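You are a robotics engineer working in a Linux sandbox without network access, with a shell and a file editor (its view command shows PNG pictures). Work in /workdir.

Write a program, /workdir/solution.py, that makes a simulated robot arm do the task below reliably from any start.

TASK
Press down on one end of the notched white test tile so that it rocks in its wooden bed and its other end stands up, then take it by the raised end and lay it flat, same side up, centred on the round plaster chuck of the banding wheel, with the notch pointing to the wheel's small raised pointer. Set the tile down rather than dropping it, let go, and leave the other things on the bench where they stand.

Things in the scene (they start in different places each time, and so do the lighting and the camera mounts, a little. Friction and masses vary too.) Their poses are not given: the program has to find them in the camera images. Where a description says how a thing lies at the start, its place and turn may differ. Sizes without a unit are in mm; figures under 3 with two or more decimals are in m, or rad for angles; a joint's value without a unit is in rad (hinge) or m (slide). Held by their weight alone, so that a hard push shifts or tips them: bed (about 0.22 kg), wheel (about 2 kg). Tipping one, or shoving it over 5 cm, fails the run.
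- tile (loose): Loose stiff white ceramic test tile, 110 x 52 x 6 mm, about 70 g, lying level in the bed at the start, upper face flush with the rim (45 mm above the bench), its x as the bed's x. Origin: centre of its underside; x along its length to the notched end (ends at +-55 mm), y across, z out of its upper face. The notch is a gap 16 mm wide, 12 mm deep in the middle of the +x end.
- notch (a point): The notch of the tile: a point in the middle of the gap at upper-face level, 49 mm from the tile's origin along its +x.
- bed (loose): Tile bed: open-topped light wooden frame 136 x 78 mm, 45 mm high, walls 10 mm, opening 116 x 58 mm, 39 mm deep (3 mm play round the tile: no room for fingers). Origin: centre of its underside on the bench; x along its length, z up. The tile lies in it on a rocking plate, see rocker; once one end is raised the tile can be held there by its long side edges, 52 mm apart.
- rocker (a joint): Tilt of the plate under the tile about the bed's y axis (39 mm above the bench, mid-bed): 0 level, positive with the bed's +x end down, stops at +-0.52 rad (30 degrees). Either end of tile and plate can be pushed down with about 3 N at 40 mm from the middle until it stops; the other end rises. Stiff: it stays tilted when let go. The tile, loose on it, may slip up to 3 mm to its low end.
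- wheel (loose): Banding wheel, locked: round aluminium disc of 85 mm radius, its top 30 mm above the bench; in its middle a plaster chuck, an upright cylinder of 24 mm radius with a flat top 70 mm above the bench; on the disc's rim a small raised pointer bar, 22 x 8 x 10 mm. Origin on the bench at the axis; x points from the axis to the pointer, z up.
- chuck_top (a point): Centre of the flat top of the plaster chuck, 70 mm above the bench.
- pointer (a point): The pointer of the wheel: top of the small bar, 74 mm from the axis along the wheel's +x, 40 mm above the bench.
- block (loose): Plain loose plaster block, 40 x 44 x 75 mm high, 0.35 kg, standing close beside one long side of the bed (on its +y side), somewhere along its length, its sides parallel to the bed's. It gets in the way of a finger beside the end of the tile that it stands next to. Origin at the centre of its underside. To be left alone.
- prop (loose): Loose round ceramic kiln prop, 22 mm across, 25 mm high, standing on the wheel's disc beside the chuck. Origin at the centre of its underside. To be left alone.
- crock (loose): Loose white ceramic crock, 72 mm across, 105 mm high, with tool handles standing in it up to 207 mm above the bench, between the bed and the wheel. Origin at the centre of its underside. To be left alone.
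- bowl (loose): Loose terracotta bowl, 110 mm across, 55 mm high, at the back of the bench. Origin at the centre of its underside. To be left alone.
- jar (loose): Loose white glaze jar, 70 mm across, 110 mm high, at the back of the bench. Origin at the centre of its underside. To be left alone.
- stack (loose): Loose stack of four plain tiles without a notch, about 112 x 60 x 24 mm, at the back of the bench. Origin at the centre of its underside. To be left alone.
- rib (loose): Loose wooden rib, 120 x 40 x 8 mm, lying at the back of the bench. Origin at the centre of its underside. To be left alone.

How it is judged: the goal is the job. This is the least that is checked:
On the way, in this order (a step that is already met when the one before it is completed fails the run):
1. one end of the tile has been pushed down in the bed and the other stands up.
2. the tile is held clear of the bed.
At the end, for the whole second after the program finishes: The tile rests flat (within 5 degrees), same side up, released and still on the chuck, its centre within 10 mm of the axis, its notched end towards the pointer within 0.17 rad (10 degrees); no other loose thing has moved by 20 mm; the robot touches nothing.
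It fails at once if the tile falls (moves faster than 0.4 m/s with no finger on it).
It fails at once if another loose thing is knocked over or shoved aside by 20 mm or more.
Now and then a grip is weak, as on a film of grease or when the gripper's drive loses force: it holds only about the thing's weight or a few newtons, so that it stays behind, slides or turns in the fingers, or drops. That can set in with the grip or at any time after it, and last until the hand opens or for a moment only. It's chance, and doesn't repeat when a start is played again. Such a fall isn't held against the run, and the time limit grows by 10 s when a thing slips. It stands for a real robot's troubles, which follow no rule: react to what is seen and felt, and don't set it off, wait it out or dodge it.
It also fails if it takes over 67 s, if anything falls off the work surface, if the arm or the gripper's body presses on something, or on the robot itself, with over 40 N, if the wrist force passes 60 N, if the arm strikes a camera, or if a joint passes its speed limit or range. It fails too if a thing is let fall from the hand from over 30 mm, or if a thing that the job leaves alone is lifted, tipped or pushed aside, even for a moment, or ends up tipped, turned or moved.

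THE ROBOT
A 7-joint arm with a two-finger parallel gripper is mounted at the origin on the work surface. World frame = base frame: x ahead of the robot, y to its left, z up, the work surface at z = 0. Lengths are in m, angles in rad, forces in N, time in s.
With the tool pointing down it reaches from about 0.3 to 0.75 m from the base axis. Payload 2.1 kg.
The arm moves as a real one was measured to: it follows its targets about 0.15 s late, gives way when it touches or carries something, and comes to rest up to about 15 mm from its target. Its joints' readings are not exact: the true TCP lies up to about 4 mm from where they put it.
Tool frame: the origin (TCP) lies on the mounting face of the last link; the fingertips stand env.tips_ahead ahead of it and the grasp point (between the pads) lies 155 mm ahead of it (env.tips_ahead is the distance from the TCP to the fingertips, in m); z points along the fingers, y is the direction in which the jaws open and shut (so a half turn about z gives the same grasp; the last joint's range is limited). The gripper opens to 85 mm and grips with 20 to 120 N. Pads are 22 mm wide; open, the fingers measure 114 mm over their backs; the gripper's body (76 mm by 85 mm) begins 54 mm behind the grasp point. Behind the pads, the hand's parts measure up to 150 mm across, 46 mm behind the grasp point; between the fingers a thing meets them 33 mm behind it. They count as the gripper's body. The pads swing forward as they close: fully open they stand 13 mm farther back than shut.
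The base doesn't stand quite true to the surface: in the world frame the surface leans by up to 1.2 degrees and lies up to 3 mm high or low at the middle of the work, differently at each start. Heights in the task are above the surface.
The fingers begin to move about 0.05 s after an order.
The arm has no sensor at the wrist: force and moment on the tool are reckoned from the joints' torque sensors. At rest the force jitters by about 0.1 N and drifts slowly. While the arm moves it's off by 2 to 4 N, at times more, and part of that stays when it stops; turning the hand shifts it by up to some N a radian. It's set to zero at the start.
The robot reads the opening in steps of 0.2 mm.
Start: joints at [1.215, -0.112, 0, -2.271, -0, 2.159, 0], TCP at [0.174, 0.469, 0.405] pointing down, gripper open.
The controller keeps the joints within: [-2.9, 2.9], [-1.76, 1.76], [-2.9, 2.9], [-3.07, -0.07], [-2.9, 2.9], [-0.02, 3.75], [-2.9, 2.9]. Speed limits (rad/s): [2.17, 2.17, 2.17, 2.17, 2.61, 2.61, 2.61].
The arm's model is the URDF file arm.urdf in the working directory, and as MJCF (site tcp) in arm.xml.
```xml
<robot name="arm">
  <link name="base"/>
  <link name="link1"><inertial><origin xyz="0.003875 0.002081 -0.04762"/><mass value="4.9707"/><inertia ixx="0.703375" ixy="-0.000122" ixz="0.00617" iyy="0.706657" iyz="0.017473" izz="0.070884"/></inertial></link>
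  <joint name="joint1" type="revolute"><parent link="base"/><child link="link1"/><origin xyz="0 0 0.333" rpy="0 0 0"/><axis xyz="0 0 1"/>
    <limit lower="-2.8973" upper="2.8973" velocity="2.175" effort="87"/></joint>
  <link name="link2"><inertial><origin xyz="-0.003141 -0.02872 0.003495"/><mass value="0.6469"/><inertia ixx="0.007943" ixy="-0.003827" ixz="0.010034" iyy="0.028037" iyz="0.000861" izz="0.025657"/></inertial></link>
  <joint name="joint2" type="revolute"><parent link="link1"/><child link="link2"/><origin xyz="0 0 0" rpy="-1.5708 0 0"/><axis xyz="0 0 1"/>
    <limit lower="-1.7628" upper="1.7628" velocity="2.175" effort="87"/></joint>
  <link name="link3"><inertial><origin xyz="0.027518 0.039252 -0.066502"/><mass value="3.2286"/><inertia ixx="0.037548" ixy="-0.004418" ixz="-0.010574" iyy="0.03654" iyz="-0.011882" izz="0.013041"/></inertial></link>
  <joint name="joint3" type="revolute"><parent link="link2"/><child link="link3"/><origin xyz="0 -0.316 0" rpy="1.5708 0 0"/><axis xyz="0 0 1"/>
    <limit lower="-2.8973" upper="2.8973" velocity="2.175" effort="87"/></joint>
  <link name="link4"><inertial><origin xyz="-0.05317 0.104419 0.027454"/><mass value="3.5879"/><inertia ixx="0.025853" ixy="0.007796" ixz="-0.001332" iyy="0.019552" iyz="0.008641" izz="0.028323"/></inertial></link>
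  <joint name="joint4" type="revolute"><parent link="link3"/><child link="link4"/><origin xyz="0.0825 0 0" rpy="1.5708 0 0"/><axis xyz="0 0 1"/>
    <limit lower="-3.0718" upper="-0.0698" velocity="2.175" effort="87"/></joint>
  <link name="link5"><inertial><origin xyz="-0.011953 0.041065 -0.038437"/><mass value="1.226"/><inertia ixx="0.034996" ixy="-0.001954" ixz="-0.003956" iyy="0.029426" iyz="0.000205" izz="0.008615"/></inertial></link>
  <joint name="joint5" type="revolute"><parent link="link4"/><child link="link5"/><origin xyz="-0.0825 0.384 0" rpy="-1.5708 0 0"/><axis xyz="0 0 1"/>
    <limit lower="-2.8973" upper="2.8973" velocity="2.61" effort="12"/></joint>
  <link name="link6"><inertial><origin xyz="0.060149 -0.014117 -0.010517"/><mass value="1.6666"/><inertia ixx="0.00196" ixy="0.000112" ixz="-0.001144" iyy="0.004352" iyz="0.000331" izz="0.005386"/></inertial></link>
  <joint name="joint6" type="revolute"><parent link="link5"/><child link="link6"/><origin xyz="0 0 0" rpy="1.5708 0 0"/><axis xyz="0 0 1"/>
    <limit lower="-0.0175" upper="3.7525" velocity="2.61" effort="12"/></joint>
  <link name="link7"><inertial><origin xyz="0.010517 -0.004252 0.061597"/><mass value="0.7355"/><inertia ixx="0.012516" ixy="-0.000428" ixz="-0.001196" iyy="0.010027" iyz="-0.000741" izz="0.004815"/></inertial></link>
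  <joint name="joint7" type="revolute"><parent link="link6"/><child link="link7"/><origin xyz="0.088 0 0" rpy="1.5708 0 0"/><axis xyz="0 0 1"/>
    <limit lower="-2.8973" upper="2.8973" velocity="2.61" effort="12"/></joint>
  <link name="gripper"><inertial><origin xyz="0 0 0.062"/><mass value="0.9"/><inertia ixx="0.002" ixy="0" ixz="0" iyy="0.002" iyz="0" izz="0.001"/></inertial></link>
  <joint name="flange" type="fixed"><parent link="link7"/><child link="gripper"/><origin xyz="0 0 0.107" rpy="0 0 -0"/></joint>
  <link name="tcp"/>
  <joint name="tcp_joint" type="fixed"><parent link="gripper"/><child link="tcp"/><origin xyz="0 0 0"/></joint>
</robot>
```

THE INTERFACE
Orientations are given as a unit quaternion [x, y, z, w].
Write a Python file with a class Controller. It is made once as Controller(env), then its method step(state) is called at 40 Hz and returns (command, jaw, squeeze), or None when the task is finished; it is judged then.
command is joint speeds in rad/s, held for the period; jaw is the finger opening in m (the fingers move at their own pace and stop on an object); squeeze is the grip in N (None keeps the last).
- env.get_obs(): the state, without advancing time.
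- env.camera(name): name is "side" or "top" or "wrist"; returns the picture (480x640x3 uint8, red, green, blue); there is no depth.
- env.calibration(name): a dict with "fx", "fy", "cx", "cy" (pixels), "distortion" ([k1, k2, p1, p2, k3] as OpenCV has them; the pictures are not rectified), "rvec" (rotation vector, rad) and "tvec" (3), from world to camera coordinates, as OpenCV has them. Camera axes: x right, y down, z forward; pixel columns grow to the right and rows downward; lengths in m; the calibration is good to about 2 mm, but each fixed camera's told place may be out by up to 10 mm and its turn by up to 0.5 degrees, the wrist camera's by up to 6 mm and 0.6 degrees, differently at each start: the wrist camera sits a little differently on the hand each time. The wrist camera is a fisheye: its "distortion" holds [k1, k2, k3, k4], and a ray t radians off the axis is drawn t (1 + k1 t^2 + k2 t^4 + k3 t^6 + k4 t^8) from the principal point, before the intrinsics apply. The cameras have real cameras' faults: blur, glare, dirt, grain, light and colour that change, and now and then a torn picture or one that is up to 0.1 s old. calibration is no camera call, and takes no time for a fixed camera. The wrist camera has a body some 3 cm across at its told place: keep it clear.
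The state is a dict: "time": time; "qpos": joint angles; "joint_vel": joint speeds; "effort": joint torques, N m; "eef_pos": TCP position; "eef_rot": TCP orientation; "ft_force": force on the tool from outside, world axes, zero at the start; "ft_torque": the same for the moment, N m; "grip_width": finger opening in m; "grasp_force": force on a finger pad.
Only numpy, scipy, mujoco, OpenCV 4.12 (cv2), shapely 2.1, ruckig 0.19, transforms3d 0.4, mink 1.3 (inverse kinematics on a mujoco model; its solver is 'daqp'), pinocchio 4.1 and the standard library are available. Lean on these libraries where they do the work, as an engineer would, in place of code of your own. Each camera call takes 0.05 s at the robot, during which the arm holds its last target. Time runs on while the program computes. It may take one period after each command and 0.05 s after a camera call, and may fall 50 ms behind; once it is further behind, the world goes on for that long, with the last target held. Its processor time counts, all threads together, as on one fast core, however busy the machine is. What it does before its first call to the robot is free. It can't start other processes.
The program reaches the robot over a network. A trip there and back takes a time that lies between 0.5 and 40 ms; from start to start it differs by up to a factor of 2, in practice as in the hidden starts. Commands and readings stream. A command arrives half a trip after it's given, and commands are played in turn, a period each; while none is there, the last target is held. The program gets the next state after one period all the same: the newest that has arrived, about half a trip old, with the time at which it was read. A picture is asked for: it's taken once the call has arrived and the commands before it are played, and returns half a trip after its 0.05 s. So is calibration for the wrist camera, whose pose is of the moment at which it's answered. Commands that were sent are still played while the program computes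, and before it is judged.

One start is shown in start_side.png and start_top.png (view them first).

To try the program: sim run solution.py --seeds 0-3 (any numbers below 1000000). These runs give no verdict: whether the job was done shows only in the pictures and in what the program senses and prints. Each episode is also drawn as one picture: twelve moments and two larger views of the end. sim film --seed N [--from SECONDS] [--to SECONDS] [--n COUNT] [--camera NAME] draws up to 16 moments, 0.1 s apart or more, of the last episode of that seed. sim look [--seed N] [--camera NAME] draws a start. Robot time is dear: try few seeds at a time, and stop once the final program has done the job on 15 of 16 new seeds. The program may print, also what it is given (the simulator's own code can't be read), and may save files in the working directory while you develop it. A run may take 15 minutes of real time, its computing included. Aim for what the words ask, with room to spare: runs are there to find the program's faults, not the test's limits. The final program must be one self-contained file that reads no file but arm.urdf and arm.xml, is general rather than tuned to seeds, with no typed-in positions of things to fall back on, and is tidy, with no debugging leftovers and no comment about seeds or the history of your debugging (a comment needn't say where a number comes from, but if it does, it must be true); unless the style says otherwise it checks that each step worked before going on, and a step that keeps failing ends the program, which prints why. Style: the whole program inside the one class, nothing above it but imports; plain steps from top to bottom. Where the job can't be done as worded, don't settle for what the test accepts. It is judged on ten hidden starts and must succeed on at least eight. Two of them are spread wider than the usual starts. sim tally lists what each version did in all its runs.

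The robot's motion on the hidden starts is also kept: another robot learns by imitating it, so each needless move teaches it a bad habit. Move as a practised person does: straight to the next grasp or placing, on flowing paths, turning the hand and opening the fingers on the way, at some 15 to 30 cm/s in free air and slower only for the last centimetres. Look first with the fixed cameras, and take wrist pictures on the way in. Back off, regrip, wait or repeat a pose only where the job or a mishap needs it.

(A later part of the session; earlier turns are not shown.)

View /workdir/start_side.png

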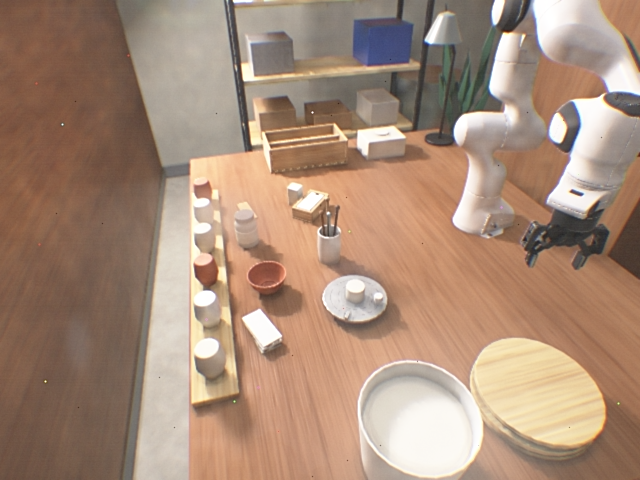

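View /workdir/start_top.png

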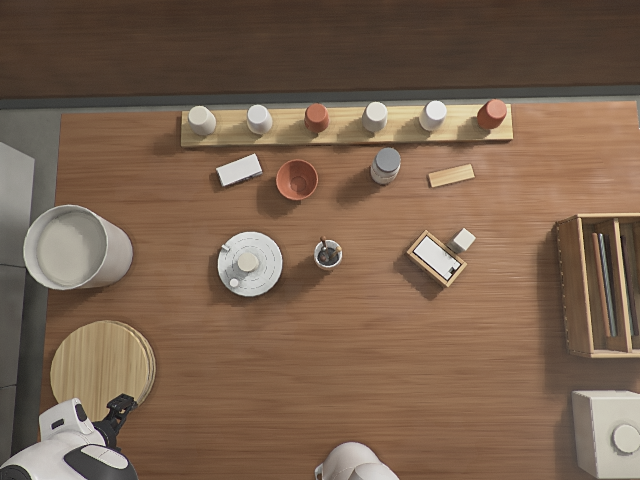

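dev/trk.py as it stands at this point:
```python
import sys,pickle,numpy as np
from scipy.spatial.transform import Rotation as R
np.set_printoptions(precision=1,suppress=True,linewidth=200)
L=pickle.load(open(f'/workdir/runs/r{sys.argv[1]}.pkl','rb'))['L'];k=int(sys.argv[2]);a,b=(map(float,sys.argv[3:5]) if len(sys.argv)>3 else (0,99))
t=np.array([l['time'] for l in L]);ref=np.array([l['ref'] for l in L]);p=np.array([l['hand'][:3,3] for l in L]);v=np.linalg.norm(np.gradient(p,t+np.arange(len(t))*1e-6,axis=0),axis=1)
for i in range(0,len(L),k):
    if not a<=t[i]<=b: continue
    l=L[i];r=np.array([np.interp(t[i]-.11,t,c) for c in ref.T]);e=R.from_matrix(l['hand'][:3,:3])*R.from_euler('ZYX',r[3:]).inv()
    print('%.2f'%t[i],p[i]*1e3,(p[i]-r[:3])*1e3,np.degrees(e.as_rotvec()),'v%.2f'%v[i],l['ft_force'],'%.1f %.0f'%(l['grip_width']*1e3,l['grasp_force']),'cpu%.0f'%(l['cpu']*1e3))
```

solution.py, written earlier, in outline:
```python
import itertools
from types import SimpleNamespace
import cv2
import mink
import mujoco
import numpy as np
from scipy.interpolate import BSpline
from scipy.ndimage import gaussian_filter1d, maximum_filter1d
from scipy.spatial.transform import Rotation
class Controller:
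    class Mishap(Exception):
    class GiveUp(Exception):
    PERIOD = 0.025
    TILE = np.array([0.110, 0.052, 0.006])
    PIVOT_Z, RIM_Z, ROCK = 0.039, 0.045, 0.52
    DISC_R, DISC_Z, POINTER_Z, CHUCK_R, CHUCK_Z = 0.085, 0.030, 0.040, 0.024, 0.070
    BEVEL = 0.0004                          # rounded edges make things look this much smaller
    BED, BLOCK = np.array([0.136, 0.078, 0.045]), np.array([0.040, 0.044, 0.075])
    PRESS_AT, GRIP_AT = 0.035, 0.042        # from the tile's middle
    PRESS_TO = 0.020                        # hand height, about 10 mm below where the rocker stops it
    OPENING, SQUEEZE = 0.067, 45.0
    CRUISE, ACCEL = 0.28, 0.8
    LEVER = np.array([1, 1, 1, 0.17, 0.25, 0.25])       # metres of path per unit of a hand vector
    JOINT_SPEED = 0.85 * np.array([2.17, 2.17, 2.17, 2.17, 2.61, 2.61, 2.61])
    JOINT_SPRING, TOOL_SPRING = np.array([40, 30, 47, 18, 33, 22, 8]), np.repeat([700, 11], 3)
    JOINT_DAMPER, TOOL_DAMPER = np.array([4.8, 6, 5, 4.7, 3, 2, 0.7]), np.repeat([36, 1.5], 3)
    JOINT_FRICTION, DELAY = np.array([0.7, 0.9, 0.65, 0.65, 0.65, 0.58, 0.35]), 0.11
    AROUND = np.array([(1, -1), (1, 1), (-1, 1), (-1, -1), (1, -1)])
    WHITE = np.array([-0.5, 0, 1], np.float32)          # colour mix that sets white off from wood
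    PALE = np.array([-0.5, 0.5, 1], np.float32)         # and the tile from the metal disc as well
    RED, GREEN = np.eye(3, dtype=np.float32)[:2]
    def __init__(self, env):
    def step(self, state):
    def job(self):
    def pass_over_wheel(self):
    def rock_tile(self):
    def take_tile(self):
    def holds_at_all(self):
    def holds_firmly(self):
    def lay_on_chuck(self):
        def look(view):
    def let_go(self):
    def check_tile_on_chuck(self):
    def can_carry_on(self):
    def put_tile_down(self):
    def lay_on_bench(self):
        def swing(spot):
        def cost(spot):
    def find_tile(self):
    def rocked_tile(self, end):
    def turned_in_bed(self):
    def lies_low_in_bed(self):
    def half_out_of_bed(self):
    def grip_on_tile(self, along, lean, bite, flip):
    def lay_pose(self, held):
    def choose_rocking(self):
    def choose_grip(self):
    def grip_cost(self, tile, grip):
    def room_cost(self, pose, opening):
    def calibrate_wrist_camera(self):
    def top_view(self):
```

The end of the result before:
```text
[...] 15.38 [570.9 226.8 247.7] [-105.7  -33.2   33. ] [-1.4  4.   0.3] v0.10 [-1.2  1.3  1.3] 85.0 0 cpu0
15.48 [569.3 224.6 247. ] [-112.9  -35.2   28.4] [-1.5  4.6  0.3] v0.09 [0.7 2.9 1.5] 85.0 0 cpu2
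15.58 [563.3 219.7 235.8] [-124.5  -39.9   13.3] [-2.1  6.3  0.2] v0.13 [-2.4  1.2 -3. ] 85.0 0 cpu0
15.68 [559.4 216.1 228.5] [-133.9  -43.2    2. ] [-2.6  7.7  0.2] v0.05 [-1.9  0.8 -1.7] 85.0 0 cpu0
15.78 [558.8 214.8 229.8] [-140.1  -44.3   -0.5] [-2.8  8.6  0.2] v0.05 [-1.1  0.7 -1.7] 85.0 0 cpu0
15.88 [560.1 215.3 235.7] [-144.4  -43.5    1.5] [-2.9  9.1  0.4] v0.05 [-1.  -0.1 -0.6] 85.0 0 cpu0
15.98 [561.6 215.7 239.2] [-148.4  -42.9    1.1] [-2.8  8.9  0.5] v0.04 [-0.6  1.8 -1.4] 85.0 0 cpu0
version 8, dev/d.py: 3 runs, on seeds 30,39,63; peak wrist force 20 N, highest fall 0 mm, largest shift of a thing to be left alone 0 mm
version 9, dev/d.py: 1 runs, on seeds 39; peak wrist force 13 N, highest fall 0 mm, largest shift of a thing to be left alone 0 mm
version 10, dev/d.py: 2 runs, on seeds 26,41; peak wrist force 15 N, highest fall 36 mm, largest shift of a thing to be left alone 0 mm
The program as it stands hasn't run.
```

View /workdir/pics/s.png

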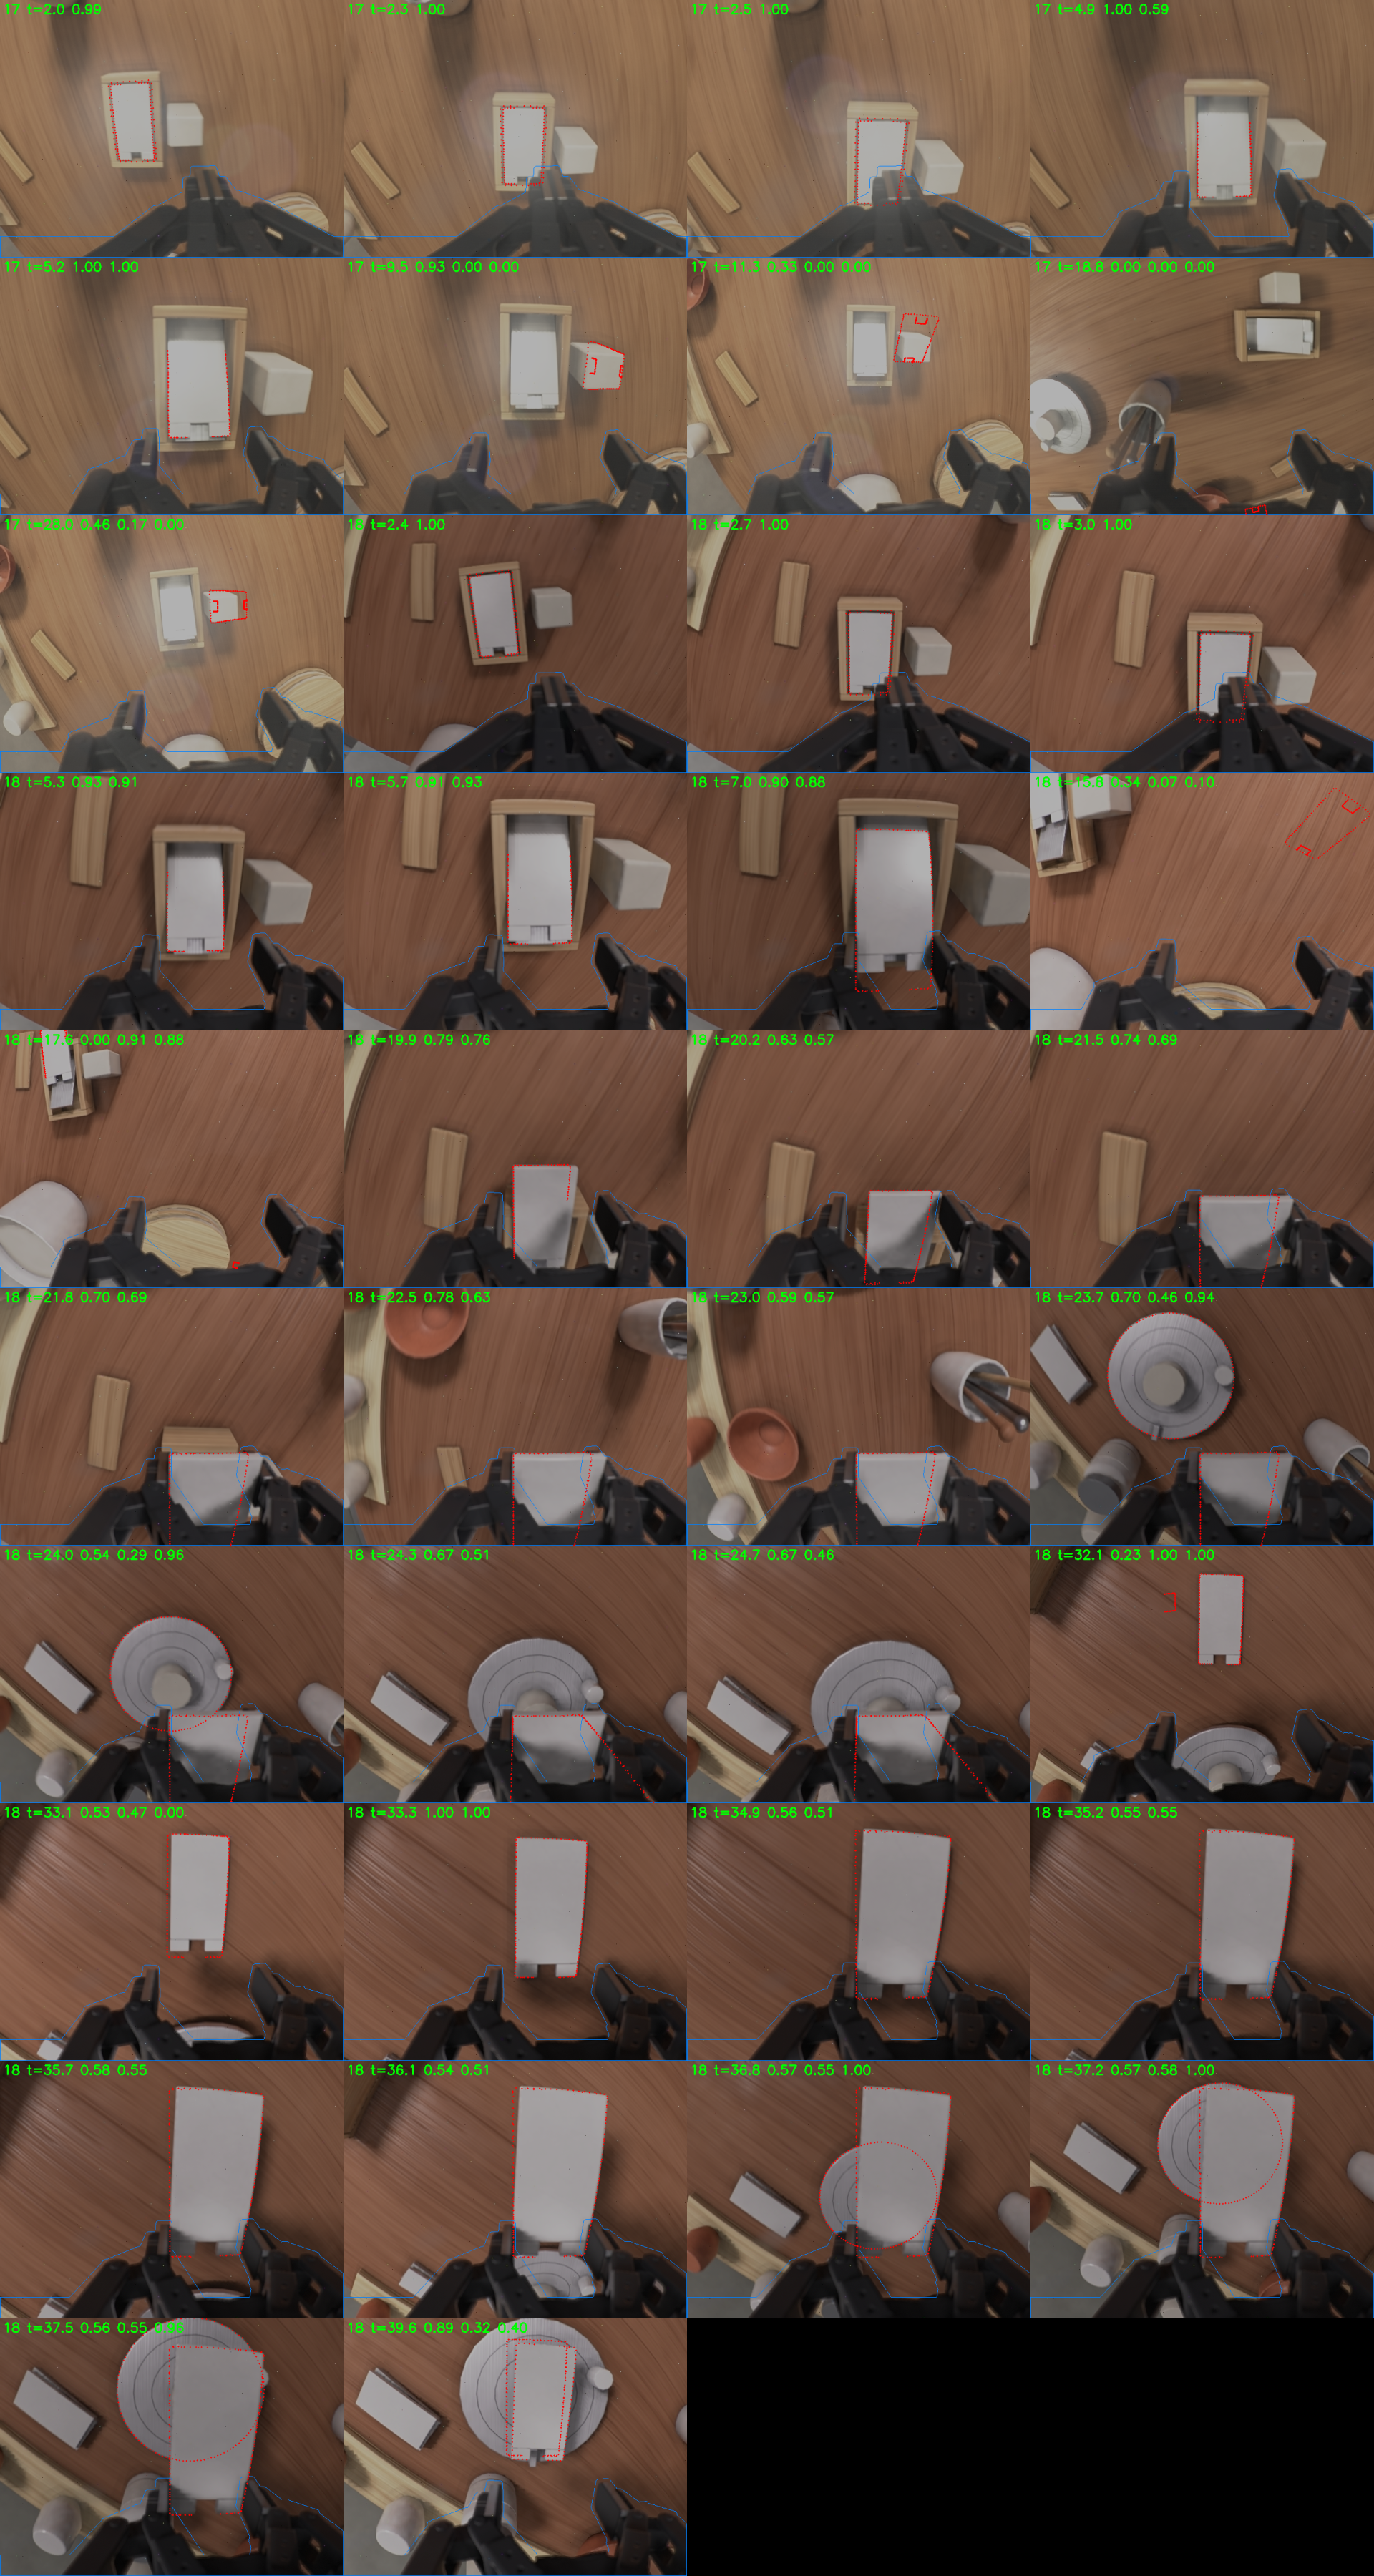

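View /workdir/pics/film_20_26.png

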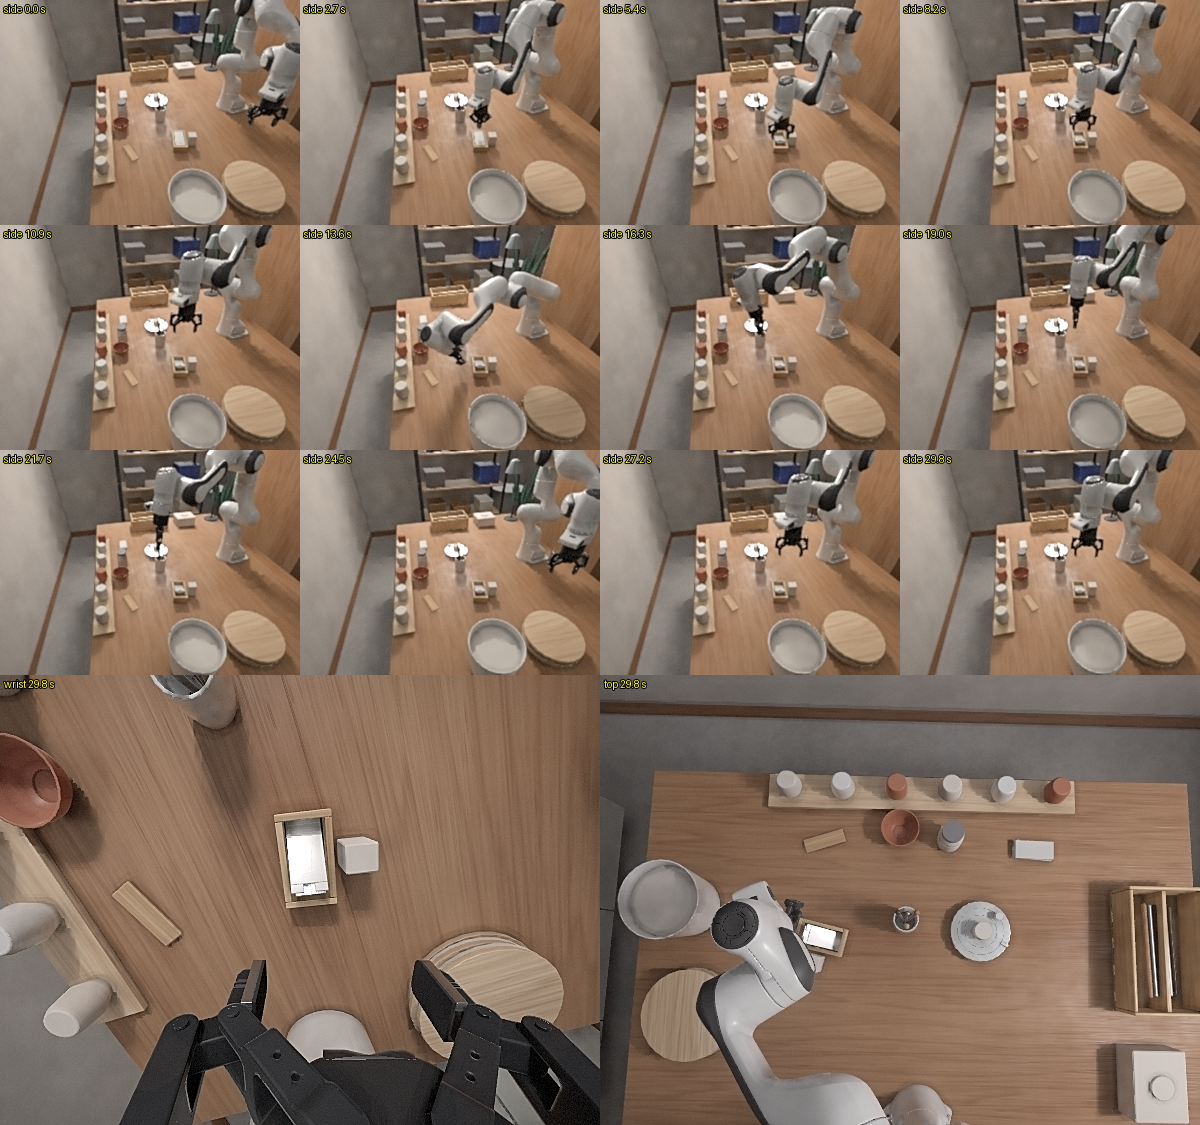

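```bash
cd /workdir && python - <<'E'
import pickle,numpy as np,cv2
np.set_printoptions(precision=2,suppress=True,linewidth=200)
d=pickle.load(open('runs/r17.pkl','rb'))
for l in d['L']:
    if 12.5<l['time']<13.6 and round(l['time']*40)%4==0: print('%.2f'%l['time'],l['q'],l['qpos'],l['ref'])
O=[]
for n,ts in((17,(9.5,11.3,28.0)),(18,(17.6,)),(13,(9.9,10.2)),(12,(9.5,)),(15,(9.1,))):
    d=pickle.load(open(f'runs/r{n}.pkl','rb'))
    import sys;sys.path.insert(0,'.')
    from solution import Controller
    c=Controller.__new__(Controller);c.__dict__.update(d['S'])
    for t in ts:
        v=min(d['V'],key=lambda v:abs(v.state['time']-t));u=c.project(v,c.bed[:3,3]+[0,0,.04])
        O.append(cv2.resize(cv2.getRectSubPix(v.image[...,::-1].copy(),(230,230),tuple(map(float,np.clip(u,0,479)))),None,fx=2,fy=2,interpolation=cv2.INTER_CUBIC))
cv2.imwrite('pics/s.png',np.vstack([np.hstack(O[:4]),np.hstack(O[4:])]))
for n in range(2,19):
    d=pickle.load(open(f'runs/r{n}.pkl','rb'));print(n,[(i,round(v.state['time'],1)) for i,v in enumerate(d['V']) if len(v.fits)>20])
E
python dev/trk.py 6 3 6.5 10 | cut -c1-200
```

View /workdir/pics/s.png

```text
12.51 [ 0.58  0.23 -0.01 -1.81 -0.13  1.95 -0.24] [ 0.57  0.17 -0.01 -1.88 -0.09  2.   -0.39] [ 0.52  0.29  0.24  0.85  0.12 -0.09]
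12.61 [ 0.57  0.3  -0.02 -1.73 -0.14  1.9  -0.12] [ 0.57  0.23 -0.01 -1.81 -0.12  1.96 -0.26] [ 0.53  0.29  0.23  0.72  0.15 -0.12]
12.71 [ 0.56  0.37 -0.02 -1.64 -0.15  1.83 -0.01] [ 0.56  0.29 -0.01 -1.73 -0.14  1.91 -0.13] [ 0.54  0.29  0.22  0.6   0.18 -0.14]
12.81 [ 0.55  0.45 -0.02 -1.53 -0.15  1.76  0.09] [ 0.55  0.36 -0.01 -1.64 -0.15  1.84 -0.02] [ 0.56  0.28  0.22  0.47  0.21 -0.17]
12.91 [ 0.54  0.54 -0.02 -1.41 -0.14  1.68  0.19] [ 0.54  0.44 -0.01 -1.54 -0.15  1.77  0.08] [ 0.57  0.28  0.21  0.34  0.24 -0.19]
13.01 [ 0.52  0.63 -0.02 -1.27 -0.12  1.59  0.28] [ 0.52  0.53 -0.01 -1.42 -0.14  1.68  0.18] [ 0.58  0.28  0.2   0.21  0.27 -0.21]
13.11 [ 0.49  0.74 -0.02 -1.12 -0.1   1.49  0.36] [ 0.5   0.63 -0.01 -1.28 -0.12  1.59  0.27] [ 0.59  0.27  0.19  0.09  0.3  -0.24]
13.21 [ 0.47  0.84 -0.02 -0.95 -0.08  1.39  0.43] [ 0.48  0.73 -0.01 -1.14 -0.1   1.49  0.35] [ 0.6   0.27  0.19 -0.01  0.32 -0.26]
13.31 [ 0.45  0.95 -0.01 -0.77 -0.06  1.3   0.48] [ 0.46  0.84 -0.01 -1.02 -0.08  1.39  0.42] [ 0.61  0.27  0.18 -0.08  0.34 -0.27]
13.41 [ 0.44  1.08 -0.01 -0.56 -0.05  1.19  0.51] [ 0.45  0.96 -0.01 -0.9  -0.06  1.31  0.47] [ 0.61  0.27  0.18 -0.13  0.35 -0.28]
13.51 [ 0.43  1.13 -0.02 -0.47 -0.03  1.14  0.53] [ 0.44  1.07 -0.   -0.79 -0.06  1.23  0.51] [ 0.61  0.27  0.18 -0.17  0.36 -0.29]
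2 []
3 []
4 []
5 []
6 [(13, 13.8)]
7 [(6, 8.3)]
8 []
9 [(8, 18.5)]
10 [(7, 15.8)]
11 []
12 [(10, 18.7), (21, 27.6)]
13 []
14 []
15 []
16 [(13, 15.9)]
17 [(5, 9.5), (6, 11.3), (7, 18.8), (8, 28.0)]
18 [(6, 15.8), (7, 17.6), (18, 32.1)]
6.53 [ 569.2 -329.9  103. ] [-0.4  0.6 -0.1] [ 0.3 -0.1 -0.3] v0.21 [ 0.7 -0.2  0. ] 48.1 0 cpu0
6.60 [ 555.  -337.7  102.5] [-1.7 -0.1 -1.6] [ 0.3 -0.1 -0.3] v0.21 [ 0.4 -0.4  0.3] 59.3 0 cpu0
6.74 [ 534.  -349.8   97.9] [-4.6 -2.2 -1.7] [ 0.   0.1 -0.3] v0.14 [-0.8 -1.7 -0.2] 67.1 0 cpu1
6.82 [ 527.5 -352.6   94.4] [-6.7 -2.1 -0.3] [ 0.   0.3 -0.2] v0.06 [-2.3 -2.2 -0.7] 67.1 0 cpu2
6.89 [ 527.7 -351.    90. ] [-5.8  0.3  1.9] [ 0.1  0.2 -0.2] v0.09 [-1.  -1.6 -0.6] 67.1 0 cpu0
7.03 [ 532.4 -346.1   76.1] [-2.2  5.   1.5] [ 0.2  0.1 -0. ] v0.11 [-0.5 -1.6 -1.1] 67.1 0 cpu2
7.11 [ 533.2 -345.8   69.2] [-2.   5.   0.7] [0.2 0.1 0. ] v0.08 [-0.9 -2.9 -1.4] 67.1 0 cpu0
7.18 [ 533.8 -347.    64.1] [-1.9  3.7  0.7] [ 0.2  0.1 -0. ] v0.06 [-0.  -2.1 -1.4] 67.1 0 cpu1
7.26 [ 534.  -348.2   60.2] [-1.9  2.3  0.8] [ 0.2  0.1 -0.1] v0.05 [ 0.5 -2.8 -1.4] 67.1 0 cpu1
7.33 [ 534.2 -348.9   56.6] [-1.9  1.6  0.6] [ 0.2  0.1 -0.1] v0.05 [-0.6 -2.6 -1.4] 67.1 0 cpu0
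7.41 [ 534.4 -349.    53.2] [-1.8  1.4  0.3] [ 0.2  0.1 -0.1] v0.04 [-0.3 -2.1 -1.8] 67.1 0 cpu1
7.48 [ 534.7 -349.    50. ] [-1.6  1.4 -0.2] [ 0.2  0.1 -0. ] v0.04 [-0.9 -2.6 -2.5] 67.1 0 cpu0
7.56 [ 534.9 -348.9   47.8] [-1.4  1.5 -0.9] [ 0.2  0.  -0. ] v0.02 [-0.1 -2.4 -2.7] 67.1 0 cpu0
7.63 [ 535.  -348.9   47.4] [-1.3  1.4 -0.9] [ 0.3  0.  -0. ] v0.01 [-0.1 -2.4 -2. ] 67.1 0 cpu0
7.71 [ 535.4 -349.2   47.8] [-0.9  1.2 -0.5] [ 0.2 -0.   0. ] v0.01 [ 0.2 -2.4 -1.4] 60.0 0 cpu0
7.78 [ 535.7 -349.4   48.1] [-0.7  1.  -0.2] [ 0.2 -0.   0. ] v0.01 [-2.3 -1.6  0.1] 50.6 46 cpu40
7.86 [ 536.  -349.6   48.5] [-0.3  0.8  0.2] [ 0.2 -0.1  0. ] v0.00 [-0.2 -2.5 -1.5] 50.6 47 cpu0
7.93 [ 536.  -349.6   48.5] [-0.3  0.8 -0. ] [ 0.2 -0.1  0. ] v0.00 [-0.1 -2.6 -1.5] 50.6 47 cpu0
8.01 [ 536.1 -349.6   48.7] [-0.2  0.8 -1.2] [ 0.2 -0.1  0. ] v0.01 [-0.2 -2.1 -2.5] 50.6 47 cpu0
8.08 [ 536.6 -350.    50.8] [ 0.3  0.4 -3.3] [ 0.1 -0.2 -0. ] v0.05 [-0.3 -2.8 -3.6] 50.6 47 cpu0
8.16 [ 536.7 -350.4   56.3] [ 0.3  0.  -4.5] [ 0.  -0.2 -0.1] v0.10 [-0.4 -2.2 -4.6] 50.6 47 cpu2
8.30 [ 537.1 -351.4   74.6] [ 0.7 -1.  -3.3] [-0.1 -0.1 -0.2] v0.16 [-0.2 -1.9 -3.7] 50.6 47 cpu29
8.38 [ 537.4 -352.    87.9] [ 1.  -1.6 -2.2] [-0.2  0.  -0.3] v0.18 [ 0.8 -2.2 -2.7] 50.6 47 cpu0
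8.45 [ 537.7 -352.4  101.7] [ 1.4 -2.  -2. ] [-0.3 -0.  -0.3] v0.20 [-0.7 -1.9 -4.6] 50.6 47 cpu1
8.53 [ 537.4 -352.8  117.8] [ 1.2 -2.7 -0.5] [-0.4  0.1 -0.2] v0.22 [-0.1 -1.4 -3.6] 50.6 47 cpu1
8.67 [ 535.4 -348.5  145.7] [ 1.4 -4.6  1.4] [-0.4  0.2  0.3] v0.21 [ 0.9 -2.1 -3.3] 50.6 47 cpu29
8.74 [ 532.4 -339.9  160.1] [ 1.7 -5.1  1.6] [-0.3  0.3  0.6] v0.24 [-0.5  0.  -1.9] 50.6 47 cpu0
8.82 [ 528.8 -328.7  173.6] [ 2.  -4.7  1.4] [-0.3  0.3  1.1] v0.25 [ 0.8 -2.8 -2.7] 50.6 47 cpu0
8.89 [ 524.3 -313.8  185.5] [ 2.  -2.6  1.3] [-0.3  0.1  0.6] v0.26 [ 0.2 -1.4 -2.3] 50.6 47 cpu1
8.97 [ 519.5 -298.7  196.5] [ 2.  -0.8  1.4] [-0.3 -0.   0.4] v0.25 [ 1.1 -1.3 -2.6] 50.6 47 cpu0
9.04 [ 514.1 -283.8  206.7] [1.5 0.4 1.7] [-0.2 -0.1  0.2] v0.25 [ 0.3 -1.7 -2.9] 50.6 47 cpu2
9.18 [ 502.6 -256.3  223.7] [-0.6  1.2  1.9] [-0.1  0.1  0. ] v0.24 [-0.7 -2.3 -2.7] 50.6 47 cpu27
9.26 [ 496.7 -241.3  231.7] [-1.6  1.7  2.1] [ 0.   0.2 -0.2] v0.22 [-1.  -1.8 -1. ] 50.6 47 cpu0
9.33 [ 491.8 -228.3  238.2] [-2.   0.   1.3] [0.  0.2 0.4] v0.20 [-1.5 -2.7 -2.6] 50.6 47 cpu0
9.41 [ 488.  -213.8  243.8] [-1.6 -0.5  0.3] [0.  0.2 0.2] v0.22 [-0.  -3.4 -3.4] 50.6 47 cpu1
9.48 [ 484.6 -197.9  249.1] [-1.   0.1 -0.2] [0.  0.1 0.1] v0.23 [-0.4 -3.3 -1.7] 50.6 47 cpu0
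9.56 [ 481.4 -181.7  254.2] [-0.4  0.9 -0.4] [-0.   0.1  0. ] v0.23 [ 0.7 -3.3 -1.5] 50.6 47 cpu0
9.70 [ 475.3 -150.9  262.5] [-0.1  2.  -0.1] [ 0.1  0.  -0.1] v0.22 [-0.7 -3.6 -1.1] 50.6 47 cpu0
9.78 [ 471.7 -136.5  266. ] [-0.7  0.5 -0. ] [0.  0.  0.6] v0.17 [-0.4 -1.1 -1.6] 50.6 47 cpu2
9.85 [ 468.5 -125.4  268.4] [-1.1 -4.4 -0.4] [0.2 0.  1.2] v0.16 [-1.1 -4.  -2.5] 50.6 47 cpu1
9.93 [ 466.1 -111.1  270.3] [-1.  -6.1 -0.8] [0.2 0.1 0.7] v0.23 [-0.5 -5.4 -1.2] 50.6 47 cpu0
10.00 [464.4 -91.7 271.9] [-0.3 -2.6 -0.9] [0.1 0.2 0.3] v0.28 [ 0.1 -2.9 -1.3] 50.6 47 cpu0
```

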